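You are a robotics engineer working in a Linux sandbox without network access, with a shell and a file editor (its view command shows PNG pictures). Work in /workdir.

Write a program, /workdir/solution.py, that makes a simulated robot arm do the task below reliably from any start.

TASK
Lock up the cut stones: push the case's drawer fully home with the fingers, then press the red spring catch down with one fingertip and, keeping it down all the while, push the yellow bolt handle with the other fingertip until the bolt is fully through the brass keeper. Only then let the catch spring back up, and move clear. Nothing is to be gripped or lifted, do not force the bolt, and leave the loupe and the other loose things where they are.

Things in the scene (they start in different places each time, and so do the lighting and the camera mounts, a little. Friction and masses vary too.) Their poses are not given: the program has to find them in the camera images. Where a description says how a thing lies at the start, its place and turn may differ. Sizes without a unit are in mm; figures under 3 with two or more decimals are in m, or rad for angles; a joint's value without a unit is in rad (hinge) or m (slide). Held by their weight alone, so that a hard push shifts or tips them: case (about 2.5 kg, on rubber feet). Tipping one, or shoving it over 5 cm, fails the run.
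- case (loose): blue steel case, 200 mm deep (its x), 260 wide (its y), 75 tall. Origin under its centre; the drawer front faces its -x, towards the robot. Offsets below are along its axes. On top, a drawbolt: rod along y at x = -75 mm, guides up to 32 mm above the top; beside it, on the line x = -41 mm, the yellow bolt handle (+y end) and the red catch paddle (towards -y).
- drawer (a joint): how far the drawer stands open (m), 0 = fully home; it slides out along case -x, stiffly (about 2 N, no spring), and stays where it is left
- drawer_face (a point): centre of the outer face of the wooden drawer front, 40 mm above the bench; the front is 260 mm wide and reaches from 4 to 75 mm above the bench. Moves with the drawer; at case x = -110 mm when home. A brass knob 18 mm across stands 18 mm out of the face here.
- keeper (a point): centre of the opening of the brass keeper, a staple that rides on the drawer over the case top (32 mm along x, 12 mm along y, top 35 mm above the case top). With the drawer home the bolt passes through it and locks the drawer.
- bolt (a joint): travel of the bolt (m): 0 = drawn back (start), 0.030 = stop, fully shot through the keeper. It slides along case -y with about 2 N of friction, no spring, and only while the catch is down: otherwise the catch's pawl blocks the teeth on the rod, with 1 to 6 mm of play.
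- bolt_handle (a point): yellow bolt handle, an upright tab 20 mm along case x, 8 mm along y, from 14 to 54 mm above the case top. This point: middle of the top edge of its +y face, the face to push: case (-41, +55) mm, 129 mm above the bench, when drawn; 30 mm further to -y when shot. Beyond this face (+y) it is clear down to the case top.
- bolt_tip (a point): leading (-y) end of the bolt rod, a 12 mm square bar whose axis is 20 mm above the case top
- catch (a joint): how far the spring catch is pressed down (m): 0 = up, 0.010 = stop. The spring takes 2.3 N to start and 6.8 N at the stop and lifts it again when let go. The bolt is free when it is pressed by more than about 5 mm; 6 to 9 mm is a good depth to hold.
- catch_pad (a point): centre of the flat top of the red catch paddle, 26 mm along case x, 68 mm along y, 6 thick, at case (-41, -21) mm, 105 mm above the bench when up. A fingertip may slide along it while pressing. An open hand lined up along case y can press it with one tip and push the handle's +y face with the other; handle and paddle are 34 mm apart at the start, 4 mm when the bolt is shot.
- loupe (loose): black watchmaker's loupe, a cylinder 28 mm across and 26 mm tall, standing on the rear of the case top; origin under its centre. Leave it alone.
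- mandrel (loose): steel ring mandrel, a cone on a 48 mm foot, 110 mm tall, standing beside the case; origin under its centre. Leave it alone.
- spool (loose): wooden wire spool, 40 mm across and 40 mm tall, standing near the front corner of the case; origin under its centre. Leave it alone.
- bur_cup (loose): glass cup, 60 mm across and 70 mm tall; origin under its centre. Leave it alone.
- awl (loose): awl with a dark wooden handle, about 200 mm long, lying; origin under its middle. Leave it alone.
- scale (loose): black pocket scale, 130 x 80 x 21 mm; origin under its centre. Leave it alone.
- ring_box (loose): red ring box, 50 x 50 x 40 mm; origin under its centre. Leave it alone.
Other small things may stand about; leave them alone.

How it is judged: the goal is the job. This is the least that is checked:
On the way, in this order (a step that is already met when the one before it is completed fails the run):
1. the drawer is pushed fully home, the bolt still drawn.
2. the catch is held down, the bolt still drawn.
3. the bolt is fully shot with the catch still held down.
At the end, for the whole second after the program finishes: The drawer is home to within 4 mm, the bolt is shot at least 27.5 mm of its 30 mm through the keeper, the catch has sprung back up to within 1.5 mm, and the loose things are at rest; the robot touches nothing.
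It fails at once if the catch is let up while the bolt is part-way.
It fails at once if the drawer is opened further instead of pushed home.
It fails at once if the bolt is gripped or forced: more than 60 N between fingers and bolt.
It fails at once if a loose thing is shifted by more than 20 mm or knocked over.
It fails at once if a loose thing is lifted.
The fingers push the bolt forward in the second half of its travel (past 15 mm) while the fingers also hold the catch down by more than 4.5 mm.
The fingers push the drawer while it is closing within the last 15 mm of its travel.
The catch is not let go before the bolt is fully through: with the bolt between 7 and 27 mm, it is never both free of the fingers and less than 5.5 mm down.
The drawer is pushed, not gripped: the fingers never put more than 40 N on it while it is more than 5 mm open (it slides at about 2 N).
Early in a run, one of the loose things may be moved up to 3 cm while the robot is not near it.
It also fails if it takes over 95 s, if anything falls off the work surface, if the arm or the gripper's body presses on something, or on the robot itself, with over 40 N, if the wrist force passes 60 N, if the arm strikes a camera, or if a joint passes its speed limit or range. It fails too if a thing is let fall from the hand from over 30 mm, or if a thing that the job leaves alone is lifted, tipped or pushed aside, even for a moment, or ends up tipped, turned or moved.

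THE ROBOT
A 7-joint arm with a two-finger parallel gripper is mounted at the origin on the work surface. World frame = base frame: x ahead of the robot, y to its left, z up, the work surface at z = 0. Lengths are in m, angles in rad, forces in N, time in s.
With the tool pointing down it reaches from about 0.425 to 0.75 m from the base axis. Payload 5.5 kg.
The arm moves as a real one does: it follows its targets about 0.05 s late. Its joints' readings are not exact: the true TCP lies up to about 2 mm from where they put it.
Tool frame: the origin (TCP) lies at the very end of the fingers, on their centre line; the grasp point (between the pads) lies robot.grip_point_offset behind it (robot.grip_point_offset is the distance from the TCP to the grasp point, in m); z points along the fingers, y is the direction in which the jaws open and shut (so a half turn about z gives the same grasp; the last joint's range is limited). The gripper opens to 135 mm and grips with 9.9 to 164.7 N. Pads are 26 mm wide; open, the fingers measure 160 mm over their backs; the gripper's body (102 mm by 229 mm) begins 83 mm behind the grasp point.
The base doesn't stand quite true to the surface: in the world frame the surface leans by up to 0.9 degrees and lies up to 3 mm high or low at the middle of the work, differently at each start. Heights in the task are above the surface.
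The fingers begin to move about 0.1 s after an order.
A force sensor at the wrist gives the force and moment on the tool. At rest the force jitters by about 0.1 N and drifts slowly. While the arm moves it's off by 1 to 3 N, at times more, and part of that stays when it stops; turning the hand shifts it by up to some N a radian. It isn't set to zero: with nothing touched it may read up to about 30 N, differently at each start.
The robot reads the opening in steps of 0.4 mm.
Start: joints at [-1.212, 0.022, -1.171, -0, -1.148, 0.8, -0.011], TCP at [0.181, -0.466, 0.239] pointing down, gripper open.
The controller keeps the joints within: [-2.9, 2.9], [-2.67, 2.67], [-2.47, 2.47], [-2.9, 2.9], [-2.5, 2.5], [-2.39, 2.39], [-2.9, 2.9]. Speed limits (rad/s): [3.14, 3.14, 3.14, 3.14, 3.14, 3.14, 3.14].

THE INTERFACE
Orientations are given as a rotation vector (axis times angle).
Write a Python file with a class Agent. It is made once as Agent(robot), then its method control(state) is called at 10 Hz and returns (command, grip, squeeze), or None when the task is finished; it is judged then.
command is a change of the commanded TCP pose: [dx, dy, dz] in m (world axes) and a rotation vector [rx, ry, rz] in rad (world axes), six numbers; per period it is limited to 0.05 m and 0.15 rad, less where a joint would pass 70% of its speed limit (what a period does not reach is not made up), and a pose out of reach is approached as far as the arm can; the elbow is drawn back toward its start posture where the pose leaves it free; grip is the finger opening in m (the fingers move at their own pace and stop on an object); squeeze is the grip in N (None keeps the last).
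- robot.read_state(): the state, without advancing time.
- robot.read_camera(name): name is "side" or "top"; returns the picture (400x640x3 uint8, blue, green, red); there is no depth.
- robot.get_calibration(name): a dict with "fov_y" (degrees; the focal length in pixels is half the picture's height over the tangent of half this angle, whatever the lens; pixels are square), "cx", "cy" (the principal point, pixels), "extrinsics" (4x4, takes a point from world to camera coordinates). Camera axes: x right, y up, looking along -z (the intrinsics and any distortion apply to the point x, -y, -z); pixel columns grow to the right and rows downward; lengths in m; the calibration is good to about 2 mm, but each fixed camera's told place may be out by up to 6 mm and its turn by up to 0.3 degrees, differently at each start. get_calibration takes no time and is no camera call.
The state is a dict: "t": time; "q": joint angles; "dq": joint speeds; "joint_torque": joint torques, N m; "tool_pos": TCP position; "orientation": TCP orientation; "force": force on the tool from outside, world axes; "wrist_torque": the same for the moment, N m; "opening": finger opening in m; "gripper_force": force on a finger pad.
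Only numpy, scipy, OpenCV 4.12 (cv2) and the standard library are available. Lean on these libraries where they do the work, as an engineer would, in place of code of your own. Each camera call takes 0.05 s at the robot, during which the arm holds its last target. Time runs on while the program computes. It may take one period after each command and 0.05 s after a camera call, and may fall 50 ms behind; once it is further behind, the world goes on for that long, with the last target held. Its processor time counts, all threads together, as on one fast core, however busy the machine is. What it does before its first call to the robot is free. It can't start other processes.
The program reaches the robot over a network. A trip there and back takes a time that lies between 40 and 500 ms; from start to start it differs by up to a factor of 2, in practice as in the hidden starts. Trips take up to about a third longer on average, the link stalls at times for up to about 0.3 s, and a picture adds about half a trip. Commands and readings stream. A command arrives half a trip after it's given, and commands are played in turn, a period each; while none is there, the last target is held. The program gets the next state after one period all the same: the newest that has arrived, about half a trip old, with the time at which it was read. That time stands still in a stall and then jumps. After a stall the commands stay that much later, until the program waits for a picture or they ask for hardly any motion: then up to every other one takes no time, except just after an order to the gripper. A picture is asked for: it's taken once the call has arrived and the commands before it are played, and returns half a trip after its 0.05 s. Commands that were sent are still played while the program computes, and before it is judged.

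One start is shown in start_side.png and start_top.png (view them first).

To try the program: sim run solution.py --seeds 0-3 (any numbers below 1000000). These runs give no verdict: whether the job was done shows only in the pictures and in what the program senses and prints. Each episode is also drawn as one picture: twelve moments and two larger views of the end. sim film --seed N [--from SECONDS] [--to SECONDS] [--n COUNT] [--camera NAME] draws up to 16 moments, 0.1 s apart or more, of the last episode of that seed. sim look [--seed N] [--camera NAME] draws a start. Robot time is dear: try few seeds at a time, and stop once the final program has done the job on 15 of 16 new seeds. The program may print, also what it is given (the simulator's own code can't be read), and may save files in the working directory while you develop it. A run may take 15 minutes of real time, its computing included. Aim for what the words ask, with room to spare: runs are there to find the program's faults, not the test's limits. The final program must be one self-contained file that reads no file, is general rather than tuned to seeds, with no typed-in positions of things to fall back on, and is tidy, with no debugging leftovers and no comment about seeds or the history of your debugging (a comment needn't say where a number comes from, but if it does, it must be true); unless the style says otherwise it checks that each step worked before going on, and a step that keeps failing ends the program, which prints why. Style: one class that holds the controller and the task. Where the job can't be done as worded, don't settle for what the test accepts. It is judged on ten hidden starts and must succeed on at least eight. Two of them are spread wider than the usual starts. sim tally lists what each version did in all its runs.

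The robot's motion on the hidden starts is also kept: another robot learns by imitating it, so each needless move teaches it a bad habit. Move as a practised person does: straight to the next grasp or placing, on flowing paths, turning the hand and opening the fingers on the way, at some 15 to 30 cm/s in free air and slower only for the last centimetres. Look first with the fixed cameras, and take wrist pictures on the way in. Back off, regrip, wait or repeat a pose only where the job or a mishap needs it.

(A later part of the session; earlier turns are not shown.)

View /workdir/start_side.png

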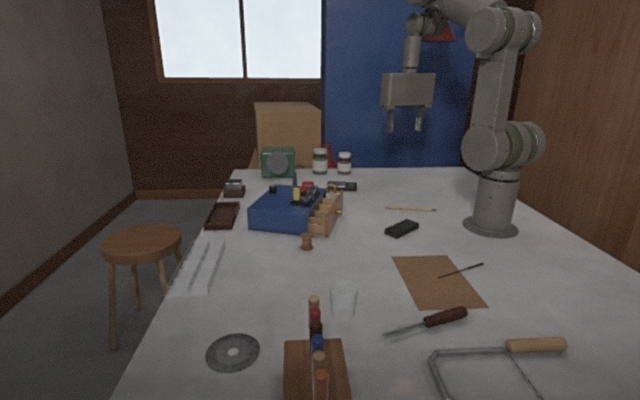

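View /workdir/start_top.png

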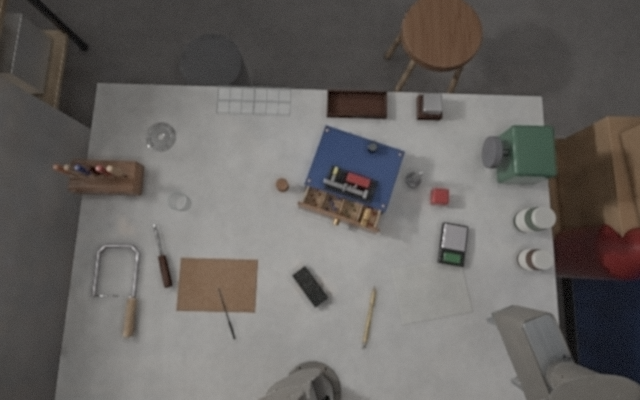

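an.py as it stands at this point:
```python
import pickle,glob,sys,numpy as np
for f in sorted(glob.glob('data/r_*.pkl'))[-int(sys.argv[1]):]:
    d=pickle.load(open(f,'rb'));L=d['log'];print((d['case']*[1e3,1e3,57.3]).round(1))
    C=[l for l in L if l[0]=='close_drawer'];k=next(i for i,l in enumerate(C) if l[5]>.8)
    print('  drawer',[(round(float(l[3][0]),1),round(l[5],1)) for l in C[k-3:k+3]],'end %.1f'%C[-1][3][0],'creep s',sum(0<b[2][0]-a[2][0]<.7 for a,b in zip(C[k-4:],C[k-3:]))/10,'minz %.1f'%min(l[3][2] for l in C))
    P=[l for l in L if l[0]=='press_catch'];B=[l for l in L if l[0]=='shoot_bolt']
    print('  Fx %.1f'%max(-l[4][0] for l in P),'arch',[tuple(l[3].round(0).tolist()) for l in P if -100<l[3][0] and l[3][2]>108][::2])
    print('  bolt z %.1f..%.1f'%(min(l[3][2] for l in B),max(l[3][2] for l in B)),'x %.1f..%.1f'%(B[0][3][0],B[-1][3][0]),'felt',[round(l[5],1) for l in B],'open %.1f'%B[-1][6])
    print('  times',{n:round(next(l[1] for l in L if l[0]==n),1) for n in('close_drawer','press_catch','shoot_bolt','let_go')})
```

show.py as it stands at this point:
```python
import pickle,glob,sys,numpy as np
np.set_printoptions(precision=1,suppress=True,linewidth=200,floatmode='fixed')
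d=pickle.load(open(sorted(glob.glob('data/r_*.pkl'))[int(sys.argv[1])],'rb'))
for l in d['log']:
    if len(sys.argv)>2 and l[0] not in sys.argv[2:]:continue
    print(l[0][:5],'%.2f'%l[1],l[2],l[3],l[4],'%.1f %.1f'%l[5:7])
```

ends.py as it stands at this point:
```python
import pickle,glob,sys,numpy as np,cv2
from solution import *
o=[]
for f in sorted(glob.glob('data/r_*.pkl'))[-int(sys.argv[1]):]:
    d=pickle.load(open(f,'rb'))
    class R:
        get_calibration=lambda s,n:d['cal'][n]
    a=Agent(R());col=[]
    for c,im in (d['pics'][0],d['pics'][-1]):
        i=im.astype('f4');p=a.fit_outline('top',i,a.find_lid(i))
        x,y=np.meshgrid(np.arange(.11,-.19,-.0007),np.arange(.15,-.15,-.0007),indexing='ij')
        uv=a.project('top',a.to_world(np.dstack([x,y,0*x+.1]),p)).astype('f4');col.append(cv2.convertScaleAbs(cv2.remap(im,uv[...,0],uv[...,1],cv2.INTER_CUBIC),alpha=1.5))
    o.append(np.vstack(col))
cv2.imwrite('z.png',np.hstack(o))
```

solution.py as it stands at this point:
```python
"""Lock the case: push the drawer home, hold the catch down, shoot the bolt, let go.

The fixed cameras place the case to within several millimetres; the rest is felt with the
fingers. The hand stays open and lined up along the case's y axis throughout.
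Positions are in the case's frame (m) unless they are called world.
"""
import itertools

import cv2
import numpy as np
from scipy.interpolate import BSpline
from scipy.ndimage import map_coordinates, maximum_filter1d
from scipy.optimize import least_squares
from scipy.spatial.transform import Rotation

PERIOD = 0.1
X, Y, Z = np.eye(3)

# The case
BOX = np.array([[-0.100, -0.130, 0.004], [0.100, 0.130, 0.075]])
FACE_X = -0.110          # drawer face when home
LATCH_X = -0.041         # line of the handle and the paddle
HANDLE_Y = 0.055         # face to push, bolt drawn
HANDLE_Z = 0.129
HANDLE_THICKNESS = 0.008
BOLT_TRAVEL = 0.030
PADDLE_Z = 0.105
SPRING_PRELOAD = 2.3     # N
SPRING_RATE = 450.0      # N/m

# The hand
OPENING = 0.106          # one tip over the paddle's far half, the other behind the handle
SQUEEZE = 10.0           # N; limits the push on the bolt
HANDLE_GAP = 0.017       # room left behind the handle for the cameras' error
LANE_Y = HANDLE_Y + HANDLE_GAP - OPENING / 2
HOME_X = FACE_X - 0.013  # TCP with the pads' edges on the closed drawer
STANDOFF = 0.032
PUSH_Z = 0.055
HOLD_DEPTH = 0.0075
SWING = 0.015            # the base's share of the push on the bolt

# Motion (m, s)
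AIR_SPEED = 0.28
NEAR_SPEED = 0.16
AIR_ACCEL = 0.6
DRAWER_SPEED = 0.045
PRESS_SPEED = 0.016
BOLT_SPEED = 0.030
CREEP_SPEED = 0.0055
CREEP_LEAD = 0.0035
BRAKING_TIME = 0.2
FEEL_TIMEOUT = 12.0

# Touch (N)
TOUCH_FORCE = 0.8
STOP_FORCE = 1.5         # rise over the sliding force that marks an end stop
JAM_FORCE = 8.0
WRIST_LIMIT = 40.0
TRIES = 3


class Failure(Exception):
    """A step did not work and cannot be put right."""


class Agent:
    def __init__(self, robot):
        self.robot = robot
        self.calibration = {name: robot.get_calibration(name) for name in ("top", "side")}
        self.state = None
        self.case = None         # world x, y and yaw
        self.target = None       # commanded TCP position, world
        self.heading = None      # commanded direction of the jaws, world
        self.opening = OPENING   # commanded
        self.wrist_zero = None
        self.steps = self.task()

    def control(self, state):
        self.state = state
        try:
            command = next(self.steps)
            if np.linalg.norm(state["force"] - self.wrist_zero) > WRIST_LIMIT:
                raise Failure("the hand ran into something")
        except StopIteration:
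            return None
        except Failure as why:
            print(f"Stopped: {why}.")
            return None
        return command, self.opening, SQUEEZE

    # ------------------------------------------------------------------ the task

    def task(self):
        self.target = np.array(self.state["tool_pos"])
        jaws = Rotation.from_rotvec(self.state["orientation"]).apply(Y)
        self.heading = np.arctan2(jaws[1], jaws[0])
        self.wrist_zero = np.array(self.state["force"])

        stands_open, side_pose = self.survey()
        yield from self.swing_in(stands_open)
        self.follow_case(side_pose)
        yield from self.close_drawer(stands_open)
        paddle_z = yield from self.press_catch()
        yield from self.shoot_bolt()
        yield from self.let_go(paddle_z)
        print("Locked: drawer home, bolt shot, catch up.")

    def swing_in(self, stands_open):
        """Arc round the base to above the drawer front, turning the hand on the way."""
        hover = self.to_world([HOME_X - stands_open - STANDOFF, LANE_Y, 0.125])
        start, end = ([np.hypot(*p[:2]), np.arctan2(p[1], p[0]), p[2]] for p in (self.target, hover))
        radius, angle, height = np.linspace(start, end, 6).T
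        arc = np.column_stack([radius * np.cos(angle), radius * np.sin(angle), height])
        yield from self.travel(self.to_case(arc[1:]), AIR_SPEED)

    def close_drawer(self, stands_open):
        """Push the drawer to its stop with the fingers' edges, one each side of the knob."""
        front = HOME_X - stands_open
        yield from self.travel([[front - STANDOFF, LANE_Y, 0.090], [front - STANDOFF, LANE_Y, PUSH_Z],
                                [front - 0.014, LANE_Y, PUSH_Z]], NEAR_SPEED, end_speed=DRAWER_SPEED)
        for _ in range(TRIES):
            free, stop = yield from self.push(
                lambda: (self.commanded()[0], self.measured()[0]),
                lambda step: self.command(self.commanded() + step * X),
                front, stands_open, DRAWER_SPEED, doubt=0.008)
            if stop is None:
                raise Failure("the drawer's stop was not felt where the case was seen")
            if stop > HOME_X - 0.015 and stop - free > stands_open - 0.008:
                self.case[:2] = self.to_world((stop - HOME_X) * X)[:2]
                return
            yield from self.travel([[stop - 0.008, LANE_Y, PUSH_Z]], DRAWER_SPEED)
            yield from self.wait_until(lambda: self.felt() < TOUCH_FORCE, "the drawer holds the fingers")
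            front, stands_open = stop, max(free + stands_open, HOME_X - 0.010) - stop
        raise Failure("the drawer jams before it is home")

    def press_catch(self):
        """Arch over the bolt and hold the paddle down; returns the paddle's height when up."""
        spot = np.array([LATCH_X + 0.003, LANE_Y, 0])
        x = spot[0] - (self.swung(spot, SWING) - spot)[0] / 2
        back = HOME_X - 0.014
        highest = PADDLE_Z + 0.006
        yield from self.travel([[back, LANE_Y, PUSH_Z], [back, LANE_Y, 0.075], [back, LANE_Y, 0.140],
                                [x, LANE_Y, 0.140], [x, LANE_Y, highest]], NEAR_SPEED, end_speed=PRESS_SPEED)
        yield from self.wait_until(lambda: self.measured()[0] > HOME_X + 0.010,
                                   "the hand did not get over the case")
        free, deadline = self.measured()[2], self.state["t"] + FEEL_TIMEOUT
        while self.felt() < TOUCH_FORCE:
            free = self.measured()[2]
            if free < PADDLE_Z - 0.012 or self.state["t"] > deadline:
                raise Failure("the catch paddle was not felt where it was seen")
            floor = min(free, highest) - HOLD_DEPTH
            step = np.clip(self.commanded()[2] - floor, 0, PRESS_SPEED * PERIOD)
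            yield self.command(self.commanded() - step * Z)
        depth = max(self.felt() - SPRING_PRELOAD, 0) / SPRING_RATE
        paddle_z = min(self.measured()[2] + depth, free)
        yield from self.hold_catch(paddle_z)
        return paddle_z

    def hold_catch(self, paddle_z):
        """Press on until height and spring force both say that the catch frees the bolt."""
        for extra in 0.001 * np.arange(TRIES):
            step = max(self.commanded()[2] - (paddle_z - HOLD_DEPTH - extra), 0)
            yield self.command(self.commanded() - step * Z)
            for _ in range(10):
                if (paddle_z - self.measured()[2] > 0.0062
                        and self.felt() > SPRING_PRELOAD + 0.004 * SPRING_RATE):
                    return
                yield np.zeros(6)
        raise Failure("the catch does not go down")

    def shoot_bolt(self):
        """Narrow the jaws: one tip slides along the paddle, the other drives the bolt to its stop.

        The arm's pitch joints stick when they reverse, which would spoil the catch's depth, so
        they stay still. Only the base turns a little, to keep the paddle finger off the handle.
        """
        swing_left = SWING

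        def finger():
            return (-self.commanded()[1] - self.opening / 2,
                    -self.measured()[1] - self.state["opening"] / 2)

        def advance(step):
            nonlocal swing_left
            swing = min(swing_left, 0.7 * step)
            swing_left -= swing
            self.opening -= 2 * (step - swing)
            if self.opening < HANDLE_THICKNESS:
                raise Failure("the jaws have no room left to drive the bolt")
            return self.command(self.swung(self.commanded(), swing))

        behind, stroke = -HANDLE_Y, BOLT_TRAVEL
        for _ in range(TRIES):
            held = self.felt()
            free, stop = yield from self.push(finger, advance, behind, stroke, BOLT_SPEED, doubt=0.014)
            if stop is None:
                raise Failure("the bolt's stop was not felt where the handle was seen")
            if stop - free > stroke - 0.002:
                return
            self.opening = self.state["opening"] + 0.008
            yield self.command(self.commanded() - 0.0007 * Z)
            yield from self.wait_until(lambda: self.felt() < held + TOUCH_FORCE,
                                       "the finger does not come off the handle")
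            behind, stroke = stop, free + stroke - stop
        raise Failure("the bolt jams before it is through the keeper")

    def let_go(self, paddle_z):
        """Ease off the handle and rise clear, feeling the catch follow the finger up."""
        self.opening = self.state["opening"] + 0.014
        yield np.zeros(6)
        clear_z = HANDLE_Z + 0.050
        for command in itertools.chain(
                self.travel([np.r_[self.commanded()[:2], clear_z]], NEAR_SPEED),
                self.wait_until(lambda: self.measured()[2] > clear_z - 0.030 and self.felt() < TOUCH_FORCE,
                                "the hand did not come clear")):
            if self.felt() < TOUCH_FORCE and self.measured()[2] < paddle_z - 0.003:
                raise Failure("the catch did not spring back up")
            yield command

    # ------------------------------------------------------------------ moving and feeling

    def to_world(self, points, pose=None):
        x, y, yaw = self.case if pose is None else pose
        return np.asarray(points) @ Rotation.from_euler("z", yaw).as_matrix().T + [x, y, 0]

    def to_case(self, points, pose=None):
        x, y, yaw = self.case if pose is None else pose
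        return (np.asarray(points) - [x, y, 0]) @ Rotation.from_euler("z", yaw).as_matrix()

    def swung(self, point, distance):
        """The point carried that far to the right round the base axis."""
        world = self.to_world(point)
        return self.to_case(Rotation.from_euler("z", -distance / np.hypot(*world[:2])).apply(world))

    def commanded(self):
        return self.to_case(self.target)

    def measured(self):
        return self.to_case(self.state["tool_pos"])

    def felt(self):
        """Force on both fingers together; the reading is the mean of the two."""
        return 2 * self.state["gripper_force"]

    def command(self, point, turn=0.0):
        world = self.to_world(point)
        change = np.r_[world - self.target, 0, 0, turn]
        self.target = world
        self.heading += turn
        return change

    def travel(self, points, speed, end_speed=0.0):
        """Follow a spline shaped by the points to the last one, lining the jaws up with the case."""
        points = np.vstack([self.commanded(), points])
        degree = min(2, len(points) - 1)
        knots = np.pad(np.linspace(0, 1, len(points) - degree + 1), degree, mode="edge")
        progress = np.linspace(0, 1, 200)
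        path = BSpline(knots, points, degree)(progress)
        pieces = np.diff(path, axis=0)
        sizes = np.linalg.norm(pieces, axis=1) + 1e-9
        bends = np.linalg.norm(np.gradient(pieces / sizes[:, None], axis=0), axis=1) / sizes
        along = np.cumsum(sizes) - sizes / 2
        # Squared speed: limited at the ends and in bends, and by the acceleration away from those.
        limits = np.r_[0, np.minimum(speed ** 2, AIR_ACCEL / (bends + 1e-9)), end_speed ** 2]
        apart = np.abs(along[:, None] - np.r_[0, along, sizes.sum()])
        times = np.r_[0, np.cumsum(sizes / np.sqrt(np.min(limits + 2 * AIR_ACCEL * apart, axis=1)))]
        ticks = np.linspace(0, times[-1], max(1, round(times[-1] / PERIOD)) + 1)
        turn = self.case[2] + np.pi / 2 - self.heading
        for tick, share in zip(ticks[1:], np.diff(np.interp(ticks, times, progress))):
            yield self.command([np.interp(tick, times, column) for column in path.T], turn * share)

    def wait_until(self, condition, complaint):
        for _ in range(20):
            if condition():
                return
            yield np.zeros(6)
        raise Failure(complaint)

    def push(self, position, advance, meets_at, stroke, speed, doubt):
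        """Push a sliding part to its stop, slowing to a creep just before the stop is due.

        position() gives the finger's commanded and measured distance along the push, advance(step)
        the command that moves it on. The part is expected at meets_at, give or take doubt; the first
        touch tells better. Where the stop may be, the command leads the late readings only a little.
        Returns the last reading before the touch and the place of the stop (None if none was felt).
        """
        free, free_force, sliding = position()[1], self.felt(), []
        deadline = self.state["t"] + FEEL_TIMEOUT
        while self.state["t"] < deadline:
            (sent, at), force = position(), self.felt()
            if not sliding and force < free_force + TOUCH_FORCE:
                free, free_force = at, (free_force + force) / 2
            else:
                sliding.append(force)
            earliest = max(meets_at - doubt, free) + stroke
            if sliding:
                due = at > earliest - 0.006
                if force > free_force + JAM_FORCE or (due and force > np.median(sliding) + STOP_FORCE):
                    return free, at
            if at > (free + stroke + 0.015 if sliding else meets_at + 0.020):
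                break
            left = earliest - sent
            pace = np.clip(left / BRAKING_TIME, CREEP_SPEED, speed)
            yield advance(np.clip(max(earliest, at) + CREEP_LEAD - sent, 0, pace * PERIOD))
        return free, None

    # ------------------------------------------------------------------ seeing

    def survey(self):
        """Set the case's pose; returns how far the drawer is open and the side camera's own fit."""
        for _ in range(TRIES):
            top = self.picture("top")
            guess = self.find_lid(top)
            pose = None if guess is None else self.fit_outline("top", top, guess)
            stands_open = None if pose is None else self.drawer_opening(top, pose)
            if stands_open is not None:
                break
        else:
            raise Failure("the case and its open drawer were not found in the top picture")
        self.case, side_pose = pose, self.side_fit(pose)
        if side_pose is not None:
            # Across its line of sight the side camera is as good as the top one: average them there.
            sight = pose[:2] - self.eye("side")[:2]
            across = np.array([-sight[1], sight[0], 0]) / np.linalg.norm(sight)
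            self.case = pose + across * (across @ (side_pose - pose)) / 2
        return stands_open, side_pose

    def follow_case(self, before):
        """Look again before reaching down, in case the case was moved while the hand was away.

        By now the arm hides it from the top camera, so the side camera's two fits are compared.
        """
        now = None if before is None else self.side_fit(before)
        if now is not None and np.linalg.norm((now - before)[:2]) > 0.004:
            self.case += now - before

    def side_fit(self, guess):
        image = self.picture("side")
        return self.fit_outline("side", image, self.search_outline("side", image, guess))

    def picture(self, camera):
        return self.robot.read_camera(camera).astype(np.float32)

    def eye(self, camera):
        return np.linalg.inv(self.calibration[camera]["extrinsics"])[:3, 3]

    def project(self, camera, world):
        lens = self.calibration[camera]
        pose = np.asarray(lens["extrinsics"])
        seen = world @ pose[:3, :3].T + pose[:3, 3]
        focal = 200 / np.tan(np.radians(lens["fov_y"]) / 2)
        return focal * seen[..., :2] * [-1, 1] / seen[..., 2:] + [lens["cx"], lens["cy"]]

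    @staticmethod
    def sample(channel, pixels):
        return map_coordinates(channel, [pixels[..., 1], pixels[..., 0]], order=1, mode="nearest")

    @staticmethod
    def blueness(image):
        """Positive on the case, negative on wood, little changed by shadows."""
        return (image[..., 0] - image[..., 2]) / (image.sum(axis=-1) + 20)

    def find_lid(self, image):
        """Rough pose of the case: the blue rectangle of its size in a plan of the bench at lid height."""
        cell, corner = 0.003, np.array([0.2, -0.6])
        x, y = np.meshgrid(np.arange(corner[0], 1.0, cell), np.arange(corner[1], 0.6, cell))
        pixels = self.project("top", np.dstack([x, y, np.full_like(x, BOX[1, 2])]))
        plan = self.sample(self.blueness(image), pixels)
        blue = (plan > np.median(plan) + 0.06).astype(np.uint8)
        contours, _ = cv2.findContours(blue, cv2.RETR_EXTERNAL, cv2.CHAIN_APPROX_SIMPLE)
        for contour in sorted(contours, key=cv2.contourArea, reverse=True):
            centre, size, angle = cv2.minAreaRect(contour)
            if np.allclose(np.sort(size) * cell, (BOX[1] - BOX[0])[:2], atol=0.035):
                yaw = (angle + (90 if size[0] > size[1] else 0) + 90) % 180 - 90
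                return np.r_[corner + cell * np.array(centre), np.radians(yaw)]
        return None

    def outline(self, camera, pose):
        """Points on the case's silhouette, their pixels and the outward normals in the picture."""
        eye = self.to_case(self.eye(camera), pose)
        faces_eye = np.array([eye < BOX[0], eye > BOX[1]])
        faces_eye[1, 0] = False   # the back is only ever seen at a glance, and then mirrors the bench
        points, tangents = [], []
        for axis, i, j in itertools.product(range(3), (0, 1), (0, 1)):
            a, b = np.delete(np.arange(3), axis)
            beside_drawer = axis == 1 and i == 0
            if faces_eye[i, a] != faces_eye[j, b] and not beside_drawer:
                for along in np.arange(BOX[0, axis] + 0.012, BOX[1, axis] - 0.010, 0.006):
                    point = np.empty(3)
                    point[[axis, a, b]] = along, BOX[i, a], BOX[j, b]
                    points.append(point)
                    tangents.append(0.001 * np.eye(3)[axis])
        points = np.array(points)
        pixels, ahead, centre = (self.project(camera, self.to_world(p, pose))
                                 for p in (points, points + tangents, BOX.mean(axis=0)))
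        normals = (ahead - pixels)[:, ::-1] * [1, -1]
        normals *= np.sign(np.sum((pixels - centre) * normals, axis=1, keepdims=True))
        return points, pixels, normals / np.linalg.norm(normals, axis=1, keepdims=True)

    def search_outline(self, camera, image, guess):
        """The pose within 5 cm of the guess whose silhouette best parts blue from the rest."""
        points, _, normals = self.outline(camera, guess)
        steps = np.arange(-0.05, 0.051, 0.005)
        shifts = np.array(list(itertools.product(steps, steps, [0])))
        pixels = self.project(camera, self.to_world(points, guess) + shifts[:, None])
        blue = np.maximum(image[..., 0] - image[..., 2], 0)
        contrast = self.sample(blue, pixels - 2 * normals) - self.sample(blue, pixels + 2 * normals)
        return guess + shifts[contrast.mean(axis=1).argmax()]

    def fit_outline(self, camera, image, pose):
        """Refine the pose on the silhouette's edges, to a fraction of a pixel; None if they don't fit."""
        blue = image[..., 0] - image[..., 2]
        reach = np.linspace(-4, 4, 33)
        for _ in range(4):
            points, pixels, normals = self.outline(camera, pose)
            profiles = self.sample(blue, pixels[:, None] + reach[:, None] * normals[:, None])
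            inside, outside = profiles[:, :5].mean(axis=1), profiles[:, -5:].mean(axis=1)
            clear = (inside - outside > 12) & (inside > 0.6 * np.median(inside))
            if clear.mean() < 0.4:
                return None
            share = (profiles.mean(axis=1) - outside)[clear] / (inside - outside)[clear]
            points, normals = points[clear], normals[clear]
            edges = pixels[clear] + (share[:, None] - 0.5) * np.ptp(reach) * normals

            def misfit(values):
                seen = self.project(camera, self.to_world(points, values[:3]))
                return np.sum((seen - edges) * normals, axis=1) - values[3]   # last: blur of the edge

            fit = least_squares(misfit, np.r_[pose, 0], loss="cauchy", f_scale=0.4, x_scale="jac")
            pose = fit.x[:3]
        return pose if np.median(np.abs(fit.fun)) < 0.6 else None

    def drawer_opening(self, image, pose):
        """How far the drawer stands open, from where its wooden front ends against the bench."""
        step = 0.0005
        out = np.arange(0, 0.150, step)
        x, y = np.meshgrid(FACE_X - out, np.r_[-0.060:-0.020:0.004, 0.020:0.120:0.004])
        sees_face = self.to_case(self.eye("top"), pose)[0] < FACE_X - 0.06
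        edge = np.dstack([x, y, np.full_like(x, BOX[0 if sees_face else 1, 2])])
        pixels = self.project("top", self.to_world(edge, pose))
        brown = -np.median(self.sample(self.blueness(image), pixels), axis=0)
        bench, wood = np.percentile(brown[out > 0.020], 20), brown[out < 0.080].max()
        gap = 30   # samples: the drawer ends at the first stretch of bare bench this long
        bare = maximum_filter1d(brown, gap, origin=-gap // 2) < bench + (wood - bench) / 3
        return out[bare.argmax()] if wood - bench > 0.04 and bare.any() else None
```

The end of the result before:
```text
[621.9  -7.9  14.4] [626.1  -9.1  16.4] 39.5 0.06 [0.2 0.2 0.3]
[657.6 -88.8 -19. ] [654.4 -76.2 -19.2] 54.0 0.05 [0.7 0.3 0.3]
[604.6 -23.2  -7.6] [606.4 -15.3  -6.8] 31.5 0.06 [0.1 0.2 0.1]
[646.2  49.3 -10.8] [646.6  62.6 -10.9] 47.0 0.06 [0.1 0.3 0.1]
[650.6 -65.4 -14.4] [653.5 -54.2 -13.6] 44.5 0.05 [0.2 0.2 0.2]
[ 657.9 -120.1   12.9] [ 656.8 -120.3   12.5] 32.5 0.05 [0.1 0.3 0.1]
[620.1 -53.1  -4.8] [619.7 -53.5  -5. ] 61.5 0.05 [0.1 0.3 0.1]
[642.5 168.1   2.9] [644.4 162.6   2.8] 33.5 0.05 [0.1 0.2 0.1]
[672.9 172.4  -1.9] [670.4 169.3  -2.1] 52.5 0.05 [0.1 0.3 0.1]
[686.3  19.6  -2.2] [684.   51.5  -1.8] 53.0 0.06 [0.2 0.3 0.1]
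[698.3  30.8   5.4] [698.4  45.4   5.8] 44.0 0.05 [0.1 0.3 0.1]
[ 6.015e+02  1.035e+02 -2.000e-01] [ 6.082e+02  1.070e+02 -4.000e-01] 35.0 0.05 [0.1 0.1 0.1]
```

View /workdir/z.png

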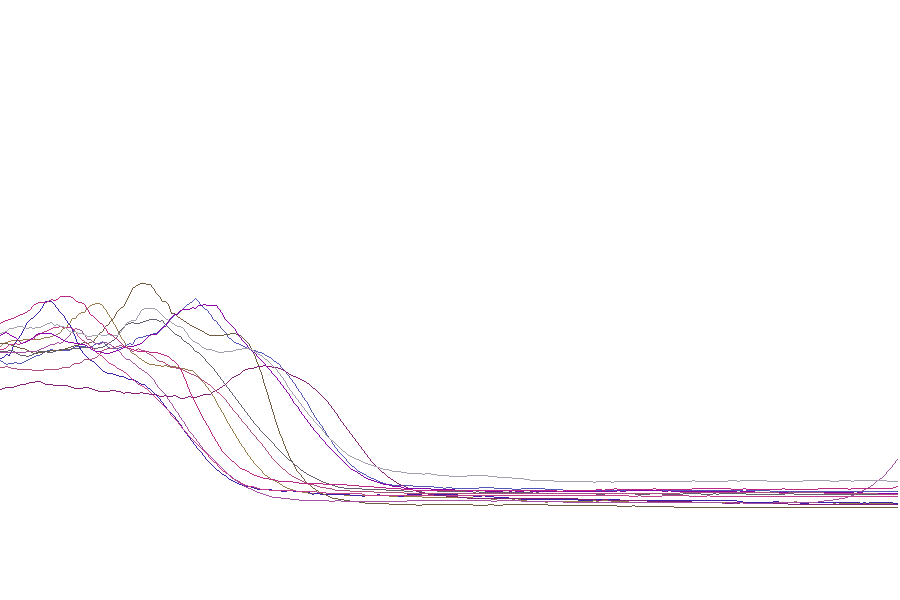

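```bash
cd /workdir; (cat solution.py hook.py; cat <<'E'
EPI=0
_B=Agent
class Agent(_B):
    def survey(s):
        o,sp=super().survey();d=np.array([.024,-.018,.04]);s.case=s.case+d;return o,sp+d
E
) > dev.py; sim run dev.py --seeds 20; python3 an.py 1
(cat solution.py hook.py; cat <<'E'
EPI=1
HOLD_DEPTH=0.0042
_B=Agent
class Agent(_B):
    def hold_catch(s,z):
        yield s.command(np.r_[s.commanded()[:2],z-HOLD_DEPTH])
        for i in range(6): yield np.zeros(6)
E
) > dev.py; sim run dev.py --seeds 21;python3 show.py -1 shoot_bolt
```

```text
seed 20: ran (24.45 s)
  peaks (forces smoothed over 0.04 s; joint_speed as a share of its limit): {'wrist_N': 14.19, 'joint_speed': 0.18}
  printed:
    side-guess [ 4.9 -1.4 -0.5]
    case [626.7 -74.2   9. ] open 44.0
    side-guess [-23.9  17.5  -2.3]
    push t=7.3 free-exp -1.6 stop-exp -1.9 travel-exp -0.2
    paddle 106.8
    push t=22.6 free-exp -11.5 stop-exp 9025.0 travel-exp 9036.5
    Stopped: the bolt's stop was not felt where the handle was seen.
    depth 7.0..7.7 opening 52.0 Fx 13.0 Fy 6.3 Fz 8.1 felt 12.1
seed 20 drawn, picture: /workdir/pics/film_20_20.png
1 run
[624.9 -75.    9. ]
  drawer [(-177.5, 0.0), (-172.9, 0.0), (-168.6, 0.0), (-165.0, 2.5), (-160.6, 2.5), (-156.0, 2.5)] end -124.9 creep s 0.8 minz 54.0
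  Fx 13.0 arch [(-93.0, 16.0, 145.0), (-61.0, 16.0, 142.0), (-41.0, 16.0, 125.0), (-36.0, 17.0, 115.0), (-36.0, 18.0, 109.0)]
  bolt z 99.0..99.8 x -35.9..-37.6 felt [5.1, 5.1, 5.1, 5.1, 5.1, 5.1, 5.1, 5.1, 5.1, 5.1, 7.6, 7.3, 7.3, 7.0, 7.2, 7.2, 7.2, 7.2, 7.1, 7.1, 7.1, 7.1, 7.1, 7.1, 7.0, 7.0, 7.0, 7.0, 7.0, 7.0, 7.0, 7.0, 7.0, 7.0, 7.0, 7.0, 7.0, 7.0, 7.0, 7.0, 7.1, 7.3, 7.3, 7.3, 7.3, 7.3, 7.3, 7.4, 7.4, 7.4, 7.4, 7.4, 7.3, 7.4, 7.3, 7.4, 7.4, 7.4, 7.4, 7.4, 7.4, 7.4, 7.4, 7.4, 7.4, 7.4, 7.4, 7.4, 7.4, 7.4, 7.4, 7.4, 7.4, 7.4, 7.3, 7.4, 7.3, 7.4, 7.4, 7.4, 7.4, 7.4, 7.4, 7.4, 7.4, 7.4, 7.4, 7.4, 7.4, 7.4, 7.4, 7.4, 7.4, 7.4, 7.4, 7.4, 7.4, 7.2, 7.4, 7.4, 7.4, 7.4, 7.4, 7.4, 7.4, 7.4, 7.4, 7.4, 7.4, 7.4, 7.4, 7.4, 7.4, 7.4, 7.4, 7.4, 7.4, 7.4, 7.4, 7.4, 7.3] open 52.0
seed 21: ran (19.53 s)
  peaks (forces smoothed over 0.04 s; joint_speed as a share of its limit): {'wrist_N': 16.63, 'joint_speed': 0.28}
  printed:
    side-guess [-8.1  5.   0.3]
    case [578.6 139.6   4. ] open 52.0
    side-guess [-0.  -0.1 -0. ]
    push t=7.8 free-exp -2.7 stop-exp -2.6 travel-exp 0.0
    paddle 106.0
    push t=13.7 free-exp 6.5 stop-exp 5.0 travel-exp -1.5
    Locked: drawer home, bolt shot, catch up.
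    case moved [ 0.2 -0.   0. ]
    depth 3.7..4.8 opening 32.0 Fx 11.9 Fy 13.7 Fz 9.9 felt 20.8
seed 21 drawn, picture: /workdir/pics/film_21_21.png
1 run
shoot 11.43 [-39.0  16.9 101.8] [-39.1  18.7 102.4] [0.2 0.1 4.0] 3.6 105.9
shoot 11.53 [-38.6  14.9 101.8] [-39.1  18.7 102.4] [0.3 0.3 3.9] 3.6 105.9
shoot 11.63 [-38.2  12.8 101.8] [-39.1  18.7 102.3] [0.4 0.1 4.0] 3.6 105.9
shoot 11.73 [-37.8  10.8 101.8] [-39.1  18.7 102.3] [0.6 0.2 3.9] 3.7 105.9
shoot 11.83 [-37.4   8.7 101.8] [-39.0  18.7 102.2] [-0.8 -0.2  4.0] 3.7 105.9
shoot 11.93 [-37.0   6.7 101.8] [-38.9  18.5 102.2] [-2.2  3.6  4.1] 3.7 105.9
shoot 12.03 [-36.6   4.6 101.8] [-38.7  16.7 102.1] [-0.9  3.9  4.1] 3.7 104.4
shoot 12.13 [-36.5   4.3 101.8] [-38.3  14.5 102.0] [-0.3  3.4  3.9] 3.8 102.9
shoot 12.23 [-36.5   4.3 101.8] [-38.0  12.3 102.0] [-0.3  3.9  4.2] 3.8 101.0
shoot 12.33 [-36.5   4.3 101.8] [-37.8  10.1 102.0] [-0.5  3.5  3.8] 3.8 99.2
shoot 12.43 [-36.5   4.3 101.8] [-37.5   7.9 102.0] [-0.1  3.5  3.7] 3.8 97.6
shoot 12.53 [-36.5   4.3 101.8] [-37.2   6.0 102.0] [-0.2  3.7  4.1] 3.8 95.8
shoot 12.63 [-36.5   4.3 101.8] [-37.0   4.1 101.9] [-0.7  3.5  4.0] 3.8 93.9
shoot 12.73 [-36.5   4.3 101.8] [-37.0   3.6 101.9] [0.1 0.4 4.1] 4.2 89.7
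shoot 12.83 [-36.5   4.3 101.8] [-37.1   3.6 101.5] [0.9 0.5 5.0] 5.1 84.1
shoot 12.93 [-36.5   4.3 101.8] [-37.1   3.6 101.5] [ 0.7 -0.8  6.2] 6.1 78.0
shoot 13.03 [-36.5   4.3 101.8] [-37.1   3.6 101.4] [ 1.0 -0.9  6.3] 6.2 72.4
shoot 13.13 [-36.5   4.3 101.8] [-37.1   3.6 101.4] [ 1.1 -0.7  5.9] 6.0 66.4
shoot 13.23 [-36.5   4.3 101.8] [-37.1   3.6 101.4] [ 1.2 -0.9  5.9] 6.1 60.3
shoot 13.33 [-36.5   4.3 101.8] [-37.1   3.6 101.4] [ 1.3 -1.1  6.1] 6.2 54.3
shoot 13.43 [-36.5   4.3 101.8] [-37.1   3.6 101.4] [ 1.4 -0.6  5.9] 6.0 48.3
shoot 13.53 [-36.5   4.3 101.8] [-37.1   3.6 101.3] [ 0.1 -1.2  6.3] 6.2 42.2
shoot 13.63 [-36.5   4.3 101.8] [-37.1   3.6 101.3] [ 0.7 -1.1  6.5] 6.2 36.2
Traceback (most recent call last):
  File "/workdir/an.py", line 9, in <module>
    print('  times',{n:round(next(l[1] for l in L if l[0]==n),1) for n in('close_drawer','press_catch','shoot_bolt','let_go')})
                             ~~~~^^^^^^^^^^^^^^^^^^^^^^^^^^^^
StopIteration
```

```bash
cd /workdir; python3 show.py -2 shoot_bolt | head -45;  python3 show.py -1 shoot_bolt let_go| tail -18; python3 show.py -1 press_catch | tail -22; python3 ends.py 1
```

View /workdir/z.png

```text
shoot 10.55 [-36.5  17.0  99.3] [-35.9  18.6  99.8] [-1.8 -2.6  4.8] 5.1 105.9
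shoot 10.65 [-37.1  14.9  99.3] [-35.9  18.6  99.8] [-1.8 -2.6  5.0] 5.1 105.9
shoot 10.75 [-37.6  12.9  99.3] [-35.9  18.6  99.8] [-1.8 -2.4  5.0] 5.1 105.9
shoot 10.84 [-38.2  10.9  99.3] [-35.9  18.6  99.8] [-1.9 -2.6  5.1] 5.1 105.9
shoot 10.94 [-38.8   8.9  99.3] [-35.9  18.6  99.8] [-1.7 -2.5  5.1] 5.1 105.9
shoot 11.05 [-39.3   6.9  99.3] [-35.9  18.6  99.8] [-1.8 -2.5  5.1] 5.1 105.9
shoot 11.15 [-39.9   4.8  99.3] [-35.9  18.6  99.8] [-1.8 -2.6  5.0] 5.1 105.9
shoot 11.24 [-40.0   4.6  99.3] [-35.8  18.4  99.8] [-2.2 -3.5  5.2] 5.1 104.4
shoot 11.35 [-40.0   4.6  99.3] [-36.0  17.1  99.8] [-0.4  3.2  5.5] 5.1 102.5
shoot 11.43 [-40.0   4.6  99.3] [-36.2  16.0  99.8] [0.2 3.7 5.2] 5.1 101.0
shoot 11.55 [-40.0   4.6  99.3] [-36.7  14.0  99.8] [0.7 4.8 5.5] 7.6 99.2
shoot 11.64 [-40.0   4.6  99.3] [-37.1  12.4  99.8] [2.6 6.3 5.7] 7.3 97.3
shoot 11.75 [-40.0   4.6  99.3] [-37.4  10.2  99.8] [2.2 6.3 5.8] 7.3 95.4
shoot 11.85 [-40.0   4.6  99.3] [-37.5   9.0  99.8] [2.5 6.1 5.7] 7.0 93.5
shoot 11.95 [-40.0   4.6  99.3] [-37.5   8.1  99.8] [ 0.6 -2.8  7.3] 7.2 89.0
shoot 12.05 [-40.0   4.6  99.3] [-37.6   7.9  99.8] [ 0.6 -2.9  6.9] 7.2 82.9
shoot 12.14 [-40.0   4.6  99.3] [-37.6   7.9  99.8] [ 0.6 -2.8  6.9] 7.2 77.3
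shoot 12.24 [-40.0   4.6  99.3] [-37.6   7.9  99.8] [ 0.3 -2.7  7.0] 7.2 71.3
shoot 12.35 [-40.0   4.6  99.3] [-37.6   7.9  99.8] [-0.0 -2.9  7.2] 7.1 67.5
shoot 12.44 [-40.0   4.6  99.3] [-37.6   7.9  99.8] [-0.1 -2.8  7.3] 7.1 66.0
shoot 12.54 [-40.0   4.6  99.3] [-37.6   7.9  99.8] [-0.3 -3.0  7.2] 7.1 64.5
shoot 12.64 [-40.0   4.6  99.3] [-37.6   7.9  99.8] [-0.3 -2.8  7.0] 7.1 63.3
shoot 12.74 [-40.0   4.6  99.3] [-37.6   7.9  99.8] [-0.3 -2.9  7.1] 7.1 62.2
shoot 12.84 [-40.0   4.6  99.3] [-37.6   7.9  99.8] [-0.2 -2.8  7.1] 7.1 61.5
shoot 12.95 [-40.0   4.6  99.3] [-37.6   7.9  99.8] [-0.3 -2.8  7.2] 7.0 60.3
shoot 13.04 [-40.0   4.6  99.3] [-37.6   7.9  99.8] [-0.4 -2.8  7.0] 7.0 59.2
shoot 13.15 [-40.0   4.6  99.3] [-37.6   7.9  99.8] [-0.4 -2.8  7.0] 7.0 58.1
shoot 13.24 [-40.0   4.6  99.3] [-37.6   7.9  99.8] [-0.4 -2.9  6.9] 7.0 56.9
shoot 13.33 [-40.0   4.6  99.3] [-37.6   7.9  99.8] [-0.4 -3.1  7.0] 7.0 56.9
shoot 13.45 [-40.0   4.6  99.3] [-37.6   7.9  99.8] [-0.6 -3.1  7.1] 7.0 56.9
shoot 13.55 [-40.0   4.6  99.3] [-37.6   7.9  99.8] [-0.4 -3.1  7.0] 7.0 56.9
shoot 13.65 [-40.0   4.6  99.3] [-37.6   7.9  99.8] [-0.4 -3.2  7.0] 7.0 56.9
shoot 13.75 [-40.0   4.6  99.3] [-37.6   7.9  99.8] [-0.5 -3.1  7.2] 7.0 56.9
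shoot 13.85 [-40.0   4.6  99.3] [-37.6   7.9  99.8] [-0.5 -3.1  7.0] 7.0 56.9
shoot 13.94 [-40.0   4.6  99.3] [-37.6   7.9  99.8] [-0.6 -3.3  7.0] 7.0 56.6
shoot 14.05 [-40.0   4.6  99.3] [-37.6   7.9  99.8] [-0.5 -3.1  7.0] 7.0 56.6
shoot 14.15 [-40.0   4.6  99.3] [-37.6   7.9  99.8] [-0.6 -3.2  7.0] 7.0 56.6
shoot 14.24 [-40.0   4.6  99.3] [-37.6   7.9  99.8] [-0.6 -3.3  7.0] 7.0 56.6
shoot 14.35 [-40.0   4.6  99.3] [-37.6   7.9  99.8] [-0.5 -3.2  7.0] 7.0 56.6
shoot 14.45 [-40.0   4.6  99.3] [-37.6   7.9  99.8] [-0.6 -3.2  7.1] 7.0 56.6
shoot 14.55 [-40.0   4.6  99.3] [-37.6   7.9  99.8] [-1.0 -3.1  8.1] 7.1 56.6
shoot 14.65 [-40.0   4.6  99.3] [-37.6   7.8  99.2] [-1.9 -2.9  7.3] 7.3 56.2
shoot 14.75 [-40.0   4.6  99.3] [-37.6   7.8  99.1] [-1.9 -3.1  7.6] 7.3 56.2
shoot 14.85 [-40.0   4.6  99.3] [-37.6   7.8  99.1] [-2.0 -3.2  7.7] 7.3 56.2
shoot 14.93 [-40.0   4.6  99.3] [-37.6   7.8  99.1] [-2.0 -3.1  7.5] 7.3 56.2
shoot 13.03 [-36.5   4.3 101.8] [-37.1   3.6 101.4] [ 1.0 -0.9  6.3] 6.2 72.4
shoot 13.13 [-36.5   4.3 101.8] [-37.1   3.6 101.4] [ 1.1 -0.7  5.9] 6.0 66.4
shoot 13.23 [-36.5   4.3 101.8] [-37.1   3.6 101.4] [ 1.2 -0.9  5.9] 6.1 60.3
shoot 13.33 [-36.5   4.3 101.8] [-37.1   3.6 101.4] [ 1.3 -1.1  6.1] 6.2 54.3
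shoot 13.43 [-36.5   4.3 101.8] [-37.1   3.6 101.4] [ 1.4 -0.6  5.9] 6.0 48.3
shoot 13.53 [-36.5   4.3 101.8] [-37.1   3.6 101.3] [ 0.1 -1.2  6.3] 6.2 42.2
shoot 13.63 [-36.5   4.3 101.8] [-37.1   3.6 101.3] [ 0.7 -1.1  6.5] 6.2 36.2
let_g 13.73 [-36.5   4.3 101.8] [-37.0   3.7 101.3] [-0.4  8.0  8.2] 14.5 32.4
let_g 13.83 [-36.5   4.3 105.8] [-37.0   3.8 101.3] [-1.7 13.6  9.8] 20.8 32.0
let_g 13.93 [-36.5   4.3 116.2] [-37.0   3.8 101.3] [-1.6 13.7  9.7] 20.7 32.0
let_g 14.03 [-36.5   4.3 132.1] [-37.0   3.8 101.3] [-1.7 13.6  9.9] 20.7 32.0
let_g 14.13 [-36.5   4.3 148.7] [-37.0   3.8 101.3] [-1.7 13.6  9.9] 20.7 32.0
let_g 14.23 [-36.5   4.3 164.7] [-37.0   3.8 101.3] [-1.6 13.5  9.8] 20.7 32.0
let_g 14.33 [-36.5   4.3 175.0] [-37.2   3.6 101.4] [-0.3  3.8  2.8] 3.9 38.8
let_g 14.43 [-36.5   4.3 179.0] [-35.6   3.9 105.3] [-1.2  0.5  0.0] 2.0 45.6
let_g 14.53 [-36.5   4.3 179.0] [-35.5   3.9 116.1] [-0.1  1.0 -0.6] 0.0 46.4
let_g 14.63 [-36.5   4.3 179.0] [-36.3   3.7 131.7] [ 0.1  0.2 -0.2] 0.0 46.4
let_g 14.73 [-36.5   4.3 179.0] [-36.1   3.8 147.8] [-0.1 -0.6 -0.4] 0.0 46.4
press 9.23 [-39.9  19.0 115.9] [-115.2   20.9  141.3] [-0.4  1.2  0.6] 0.0 105.9
press 9.33 [-39.5  19.0 111.0] [-99.0  21.4 144.3] [0.1 0.2 1.0] 0.0 105.9
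press 9.43 [-39.5  19.0 109.4] [-83.0  21.5 144.4] [0.2 0.4 0.3] 0.0 105.9
press 9.53 [-39.5  19.0 107.8] [-67.2  21.6 142.4] [0.9 0.2 0.4] 0.0 105.9
press 9.63 [-39.5  19.0 106.8] [-53.0  21.8 136.9] [1.4 0.1 0.4] 0.0 105.9
press 9.73 [-39.5  19.0 106.8] [-45.2  21.2 127.8] [-0.1  0.8 -1.1] 0.0 105.9
press 9.83 [-39.5  19.0 106.8] [-42.0  20.3 120.6] [ 0.4 -0.0 -0.6] 0.0 105.9
press 9.93 [-39.5  19.0 106.8] [-39.5  19.9 115.6] [ 0.9 -0.0 -0.9] 0.0 105.9
press 10.03 [-39.5  19.0 106.8] [-39.5  19.3 112.4] [0.3 0.5 0.0] 0.0 105.9
press 10.13 [-39.5  19.0 105.6] [-39.4  19.0 109.8] [-0.1 -0.1  0.2] 0.0 105.9
press 10.22 [-39.5  19.0 104.1] [-39.5  18.8 108.3] [-0.1 -0.0 -0.3] 0.0 105.9
press 10.33 [-39.5  19.0 103.6] [-39.4  18.7 107.8] [ 0.2  0.3 -0.1] 0.0 105.9
press 10.43 [-39.5  19.0 103.5] [-39.3  18.7 107.7] [ 0.2  0.3 -0.1] 0.0 105.9
press 10.53 [-39.5  19.0 103.4] [-39.1  18.7 107.6] [ 0.2  0.1 -0.1] 0.0 105.9
press 10.63 [-39.5  19.0 103.2] [-38.9  18.8 107.4] [0.7 0.2 0.6] 0.0 105.9
press 10.73 [-39.5  19.0 101.8] [-39.1  18.7 106.0] [0.6 0.3 2.4] 2.0 105.9
press 10.83 [-39.5  19.0 101.8] [-39.1  18.7 104.7] [0.5 0.1 2.7] 2.6 105.9
press 10.93 [-39.5  19.0 101.8] [-39.1  18.7 104.3] [0.3 0.2 3.2] 2.8 105.9
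press 11.03 [-39.5  19.0 101.8] [-39.1  18.7 104.1] [0.1 0.1 3.2] 2.8 105.9
press 11.13 [-39.5  19.0 101.8] [-39.1  18.7 104.0] [-0.2 -0.1  3.4] 2.9 105.9
press 11.23 [-39.5  19.0 101.8] [-39.1  18.7 103.6] [-0.3  0.1  3.5] 3.1 105.9
press 11.33 [-39.5  19.0 101.8] [-39.1  18.7 102.5] [0.2 0.2 3.5] 3.6 105.9
```

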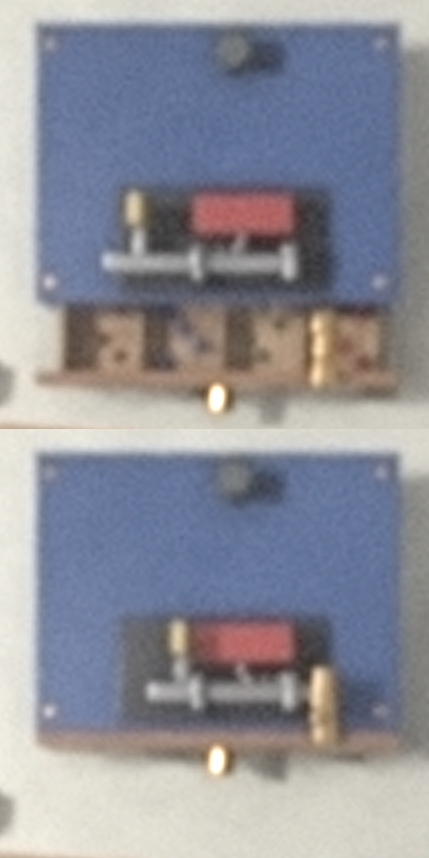

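```bash
cd /workdir; python3 - <<'E'
s=open('solution.py').read()
def rep(a,b):
    global s
    assert s.count(a)==1,a
    s=s.replace(a,b)
def between(a,b,new):
    global s
    i=s.index(a);j=s.index(b,i) if b else len(s);s=s[:i]+new+s[j:]
rep('''            return (-self.commanded()[1] - self.opening / 2,
                    -self.measured()[1] - self.state["opening"] / 2)
''','''            hand = -self.measured()[1]
            return hand - self.opening / 2, hand - self.state["opening"] / 2
''')
rep('''            if not sliding and force < free_force + TOUCH_FORCE:
                free, free_force = at, (free_force + force) / 2
            else:
                sliding.append(force)
''','''            if sliding or force > free_force + TOUCH_FORCE:
                sliding.append(force)
            else:
                if force < free_force + TOUCH_FORCE / 3:
                    free = at
                free_force += (force - free_force) / 2
''')
rep('''            left = earliest - sent
            pace = np.clip(left / BRAKING_TIME, CREEP_SPEED, speed)
            yield advance(np.clip(max(earliest, at) + CREEP_LEAD - sent, 0, pace * PERIOD))
''','''            pace = np.clip((earliest - sent) / BRAKING_TIME, CREEP_SPEED, speed)
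            room = max(earliest, at) + CREEP_LEAD - sent
            yield advance(np.clip(room, LEAST_SPEED * PERIOD, pace * PERIOD))
''')
rep("CREEP_LEAD = 0.0035\n","CREEP_LEAD = 0.0035\nLEAST_SPEED = 0.002      # keeps a push going when a joint sticks short of its target\n")
between("        for command in itertools.chain(","    # ----------------------------------------","""        left_behind = False
        for command in itertools.chain(
                self.travel([np.r_[self.commanded()[:2], clear_z]], NEAR_SPEED),
                self.wait_until(lambda: self.measured()[2] > HANDLE_Z + 0.010 and self.felt() < TOUCH_FORCE,
                                "the hand did not come clear")):
            left_behind |= self.felt() < TOUCH_FORCE and self.measured()[2] < paddle_z - 0.003
            yield command
        if left_behind:
            raise Failure("the catch did not follow the finger back up")

""")
open('solution.py','w').write(s)
E
sed -i "s/round(next(l\[1\] for l in L if l\[0\]==n),1)/round(next((l[1] for l in L if l[0]==n),0),1)/" an.py
(cat solution.py hook.py; cat <<'E'
EPI=1
_B=Agent
class Agent(_B):
    def survey(s):
        o,sp=super().survey();d=np.array([.024,-.018,.04]);s.case=s.case+d;return o,sp+d
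E
) > dev.py; sim run dev.py --seeds 20; python3 an.py 1
(cat solution.py hook.py; cat <<'E'
EPI=1
_B=Agent
class Agent(_B):
    def hold_catch(s,z):
        yield s.command(np.r_[s.commanded()[:2],z-.0036])
        for i in range(8): yield np.zeros(6)
HOLD_DEPTH=0.0034
E
) > dev.py; sim run dev.py --seeds 22;python3 show.py -1 shoot_bolt
```

```text
seed 20: ran (18.99 s)
  peaks (forces smoothed over 0.04 s; joint_speed as a share of its limit): {'wrist_N': 15.86, 'joint_speed': 0.24}
  printed:
    side-guess [ 4.9 -1.4 -0.5]
    case [626.7 -74.2   9. ] open 44.0
    side-guess [-23.9  17.5  -2.3]
    push t=7.3 free-exp -1.6 stop-exp -1.9 travel-exp -0.2
    paddle 106.8
    push t=13.2 free-exp -11.5 stop-exp -8.3 travel-exp 3.2
    Locked: drawer home, bolt shot, catch up.
    case moved [ 0.6  0.3 -0.2]
    depth 7.0..7.0 opening 50.1 Fx 13.0 Fy 11.1 Fz 11.0 felt 20.7
seed 20 drawn, picture: /workdir/pics/film_22_20.png
1 run
[624.9 -75.    9. ]
  drawer [(-177.5, 0.0), (-172.9, 0.0), (-168.6, 0.0), (-165.0, 2.5), (-160.6, 2.5), (-156.0, 2.5)] end -124.9 creep s 0.8 minz 54.0
  Fx 13.0 arch [(-93.0, 16.0, 145.0), (-61.0, 16.0, 142.0), (-41.0, 16.0, 125.0), (-36.0, 17.0, 115.0), (-36.0, 18.0, 109.0)]
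  bolt z 99.8..99.8 x -35.9..-37.6 felt [5.1, 5.1, 5.1, 5.1, 5.1, 5.1, 5.1, 5.1, 5.1, 5.1, 7.6, 7.3, 7.3, 7.0, 7.2, 7.2, 7.2, 7.2, 7.1, 7.1, 7.1, 7.0, 7.0, 7.0, 7.0, 7.5] open 51.3
  times {'close_drawer': 3.5, 'press_catch': 7.3, 'shoot_bolt': 10.6, 'let_go': 13.2}
seed 22: ran (20.48 s)
  peaks (forces smoothed over 0.04 s; joint_speed as a share of its limit): {'wrist_N': 15.16, 'joint_speed': 0.2}
  printed:
    side-guess [-1.7  9.2 -0.3]
    case [630.6 -36.6 -11.8] open 39.0
    side-guess [0.6 0.3 0.3]
    push t=8.6 free-exp -5.6 stop-exp 0.9 travel-exp 6.5
    paddle 103.6
    push t=14.8 free-exp -6.7 stop-exp -23.0 travel-exp -16.4
    push t=16.2 free-exp 6.2 stop-exp 0.4 travel-exp -5.8
    push t=18.0 free-exp 1.2 stop-exp -3.9 travel-exp -5.1
    Stopped: the bolt jams before it is through the keeper.
    depth 2.9..4.5 opening 47.5 Fx 13.2 Fy 14.4 Fz 7.6 felt 20.7
seed 22 drawn, picture: /workdir/pics/film_23_22.png
1 run
shoot 13.39 [-38.9  16.9 100.0] [-38.9  18.7 100.7] [ 2.2 -0.0  4.0] 3.2 105.9
shoot 13.49 [-38.5  14.9 100.0] [-38.8  18.7 100.2] [ 1.6 -0.3  3.5] 3.4 105.9
shoot 13.59 [-38.2  12.8 100.0] [-38.9  18.7 100.1] [ 2.0 -0.4  3.7] 3.5 105.9
shoot 13.69 [-37.8  10.7 100.0] [-38.9  18.7 100.1] [ 2.3 -0.2  3.6] 3.4 105.9
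shoot 13.79 [-37.4   8.7 100.0] [-38.9  18.7 100.1] [ 2.8 -0.1  3.6] 3.4 105.9
shoot 13.89 [-37.1   6.6 100.0] [-38.9  18.7 100.1] [3.3 0.1 3.6] 3.4 105.9
shoot 13.98 [-36.7   4.5 100.0] [-39.1  18.0 100.0] [0.9 3.2 3.5] 3.5 105.9
shoot 14.08 [-36.7   4.2 100.0] [-39.1  16.0 100.0] [-0.3  2.9  3.2] 3.5 104.4
shoot 14.19 [-36.7   4.2 100.0] [-38.7  13.6  99.9] [-0.8  3.0  3.6] 3.5 102.2
shoot 14.29 [-36.7   4.2 100.0] [-38.3  11.3  99.9] [-0.7  2.8  3.4] 3.5 100.7
shoot 14.39 [-36.7   4.2 100.0] [-38.0   9.3  99.9] [-3.0  4.9  4.4] 6.1 98.8
shoot 14.49 [-36.7   4.2 100.0] [-37.7   7.6  99.9] [-1.7  4.1  1.0] 3.3 96.9
shoot 14.59 [-36.7   4.2 100.0] [-37.3   5.1  99.9] [-2.9  3.5 -0.2] 3.1 95.0
shoot 14.69 [-36.7   4.2 100.0] [-37.1   4.0  99.9] [-3.2  3.2  3.4] 5.6 93.5
shoot 14.79 [-36.7   4.2  99.3] [-37.0   3.7  99.9] [-2.5  6.2  3.0] 12.8 88.6
shoot 14.89 [-36.7   4.2  99.3] [-37.0   3.5  99.9] [-1.1  2.6  0.5] 3.0 82.6
shoot 14.99 [-36.7   4.2  99.3] [-37.0   3.5  99.9] [-0.6  2.6  1.0] 2.7 76.5
shoot 15.09 [-36.7   4.2  99.3] [-37.0   3.5  99.9] [-0.8 -0.8  3.3] 5.5 70.5
shoot 15.19 [-36.7   4.2  99.3] [-37.0   3.4  99.9] [0.4 0.5 1.2] 1.9 64.8
shoot 15.28 [-36.7   4.2  99.3] [-36.9   3.5  99.9] [0.2 1.5 1.5] 2.8 59.6
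shoot 15.39 [-36.7   4.2  99.3] [-36.9   3.4  99.9] [0.5 0.3 0.5] 0.1 57.7
shoot 15.48 [-36.7   4.2  99.3] [-37.0   3.4  99.9] [-0.2 -0.2  0.1] 0.0 69.7
shoot 15.59 [-36.7   4.2  99.3] [-37.0   3.4  99.9] [ 0.1 -0.5  0.1] 0.0 87.1
shoot 15.70 [-36.7   4.2  99.3] [-37.0   3.4  99.9] [-0.1 -0.5  0.0] 0.0 84.1
shoot 15.79 [-36.7   4.2  99.3] [-37.0   3.4  99.9] [-0.0 -0.5  0.1] 0.0 79.2
shoot 15.89 [-36.7   4.2  99.3] [-37.0   3.4  99.9] [-0.0 -0.5  0.2] 0.0 73.1
shoot 15.99 [-36.7   4.2  99.3] [-36.7   3.5  99.9] [ 0.2 -0.5  0.1] 0.0 67.1
shoot 16.09 [-36.7   4.2  99.3] [-36.2   3.5  99.9] [ 0.1 -0.1 -0.1] 0.0 61.1
shoot 16.19 [-36.7   4.2  98.6] [-36.2   3.6  99.9] [-0.3  1.4  5.6] 9.2 55.4
shoot 16.28 [-36.7   4.2  98.6] [-36.2   3.8  99.9] [-0.2 14.4  4.8] 20.7 50.5
shoot 16.39 [-36.7   4.2  98.6] [-36.2   3.8  99.9] [-1.7 13.9  5.3] 20.5 50.5
shoot 16.49 [-36.7   4.2  98.6] [-36.2   3.8  99.9] [-1.7 13.9  5.4] 20.5 50.5
shoot 16.59 [-36.7   4.2  98.6] [-36.2   3.8  99.9] [-1.7 14.0  5.3] 20.5 50.5
shoot 16.69 [-36.7   4.2  98.6] [-36.2   3.8  99.9] [-1.6 13.9  5.3] 20.5 50.5
shoot 16.79 [-36.7   4.2  98.6] [-36.2   3.8  99.9] [-1.2 11.7  4.2] 14.1 50.9
shoot 16.89 [-36.7   4.2  98.6] [-36.1   3.6  99.9] [0.2 4.2 3.5] 3.5 60.7
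shoot 16.99 [-36.7   4.2  98.6] [-36.1   3.6  99.9] [0.3 3.4 3.5] 3.5 63.0
shoot 17.09 [-36.7   4.2  98.6] [-36.1   3.6  99.9] [0.2 3.4 3.5] 3.5 63.3
shoot 17.19 [-36.7   4.2  98.6] [-36.1   3.6  99.9] [-0.9  3.1  3.5] 3.5 63.3
shoot 17.29 [-36.7   4.2  98.6] [-36.1   3.6  99.9] [-1.0  3.1  3.6] 3.5 63.3
shoot 17.39 [-36.7   4.2  98.6] [-36.1   3.6  99.9] [-0.9  3.2  3.5] 3.5 63.3
shoot 17.49 [-36.7   4.2  98.6] [-36.1   3.6  99.8] [-1.6  1.6  4.6] 3.6 63.0
shoot 17.59 [-36.7   4.2  98.6] [-36.2   3.5  99.3] [ 0.0 -3.3  3.8] 3.8 58.1
shoot 17.69 [-36.7   4.2  98.6] [-36.3   3.5  99.2] [ 0.1 -3.6  4.0] 3.8 54.7
shoot 17.78 [-36.7   4.2  98.6] [-36.3   3.5  99.2] [ 0.1 -3.7  4.0] 3.8 53.2
shoot 17.89 [-36.7   4.2  98.6] [-36.3   3.5  99.2] [-0.2 -2.5  4.3] 6.1 52.0
shoot 17.99 [-36.7   4.2  97.9] [-36.3   3.9  99.2] [0.7 2.6 4.2] 10.5 50.9
shoot 18.09 [-36.7   4.2  97.9] [-36.3   4.3  99.2] [1.9 6.0 4.1] 14.2 49.8
shoot 18.19 [-36.7   4.2  97.9] [-36.2   4.8  99.2] [-0.4  9.8  5.3] 17.8 48.6
shoot 18.29 [-36.7   4.2  97.9] [-36.2   5.2  99.2] [ 1.1 12.5  5.0] 20.2 47.9
shoot 18.39 [-36.7   4.2  97.9] [-36.2   5.3  99.2] [ 2.1 13.0  4.9] 20.3 47.5
shoot 18.48 [-36.7   4.2  97.9] [-36.2   5.3  99.2] [ 2.0 12.5  4.8] 20.1 47.5
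shoot 18.60 [-36.7   4.2  97.9] [-36.1   5.3  99.2] [-0.7  7.6  4.2] 6.3 48.3
```

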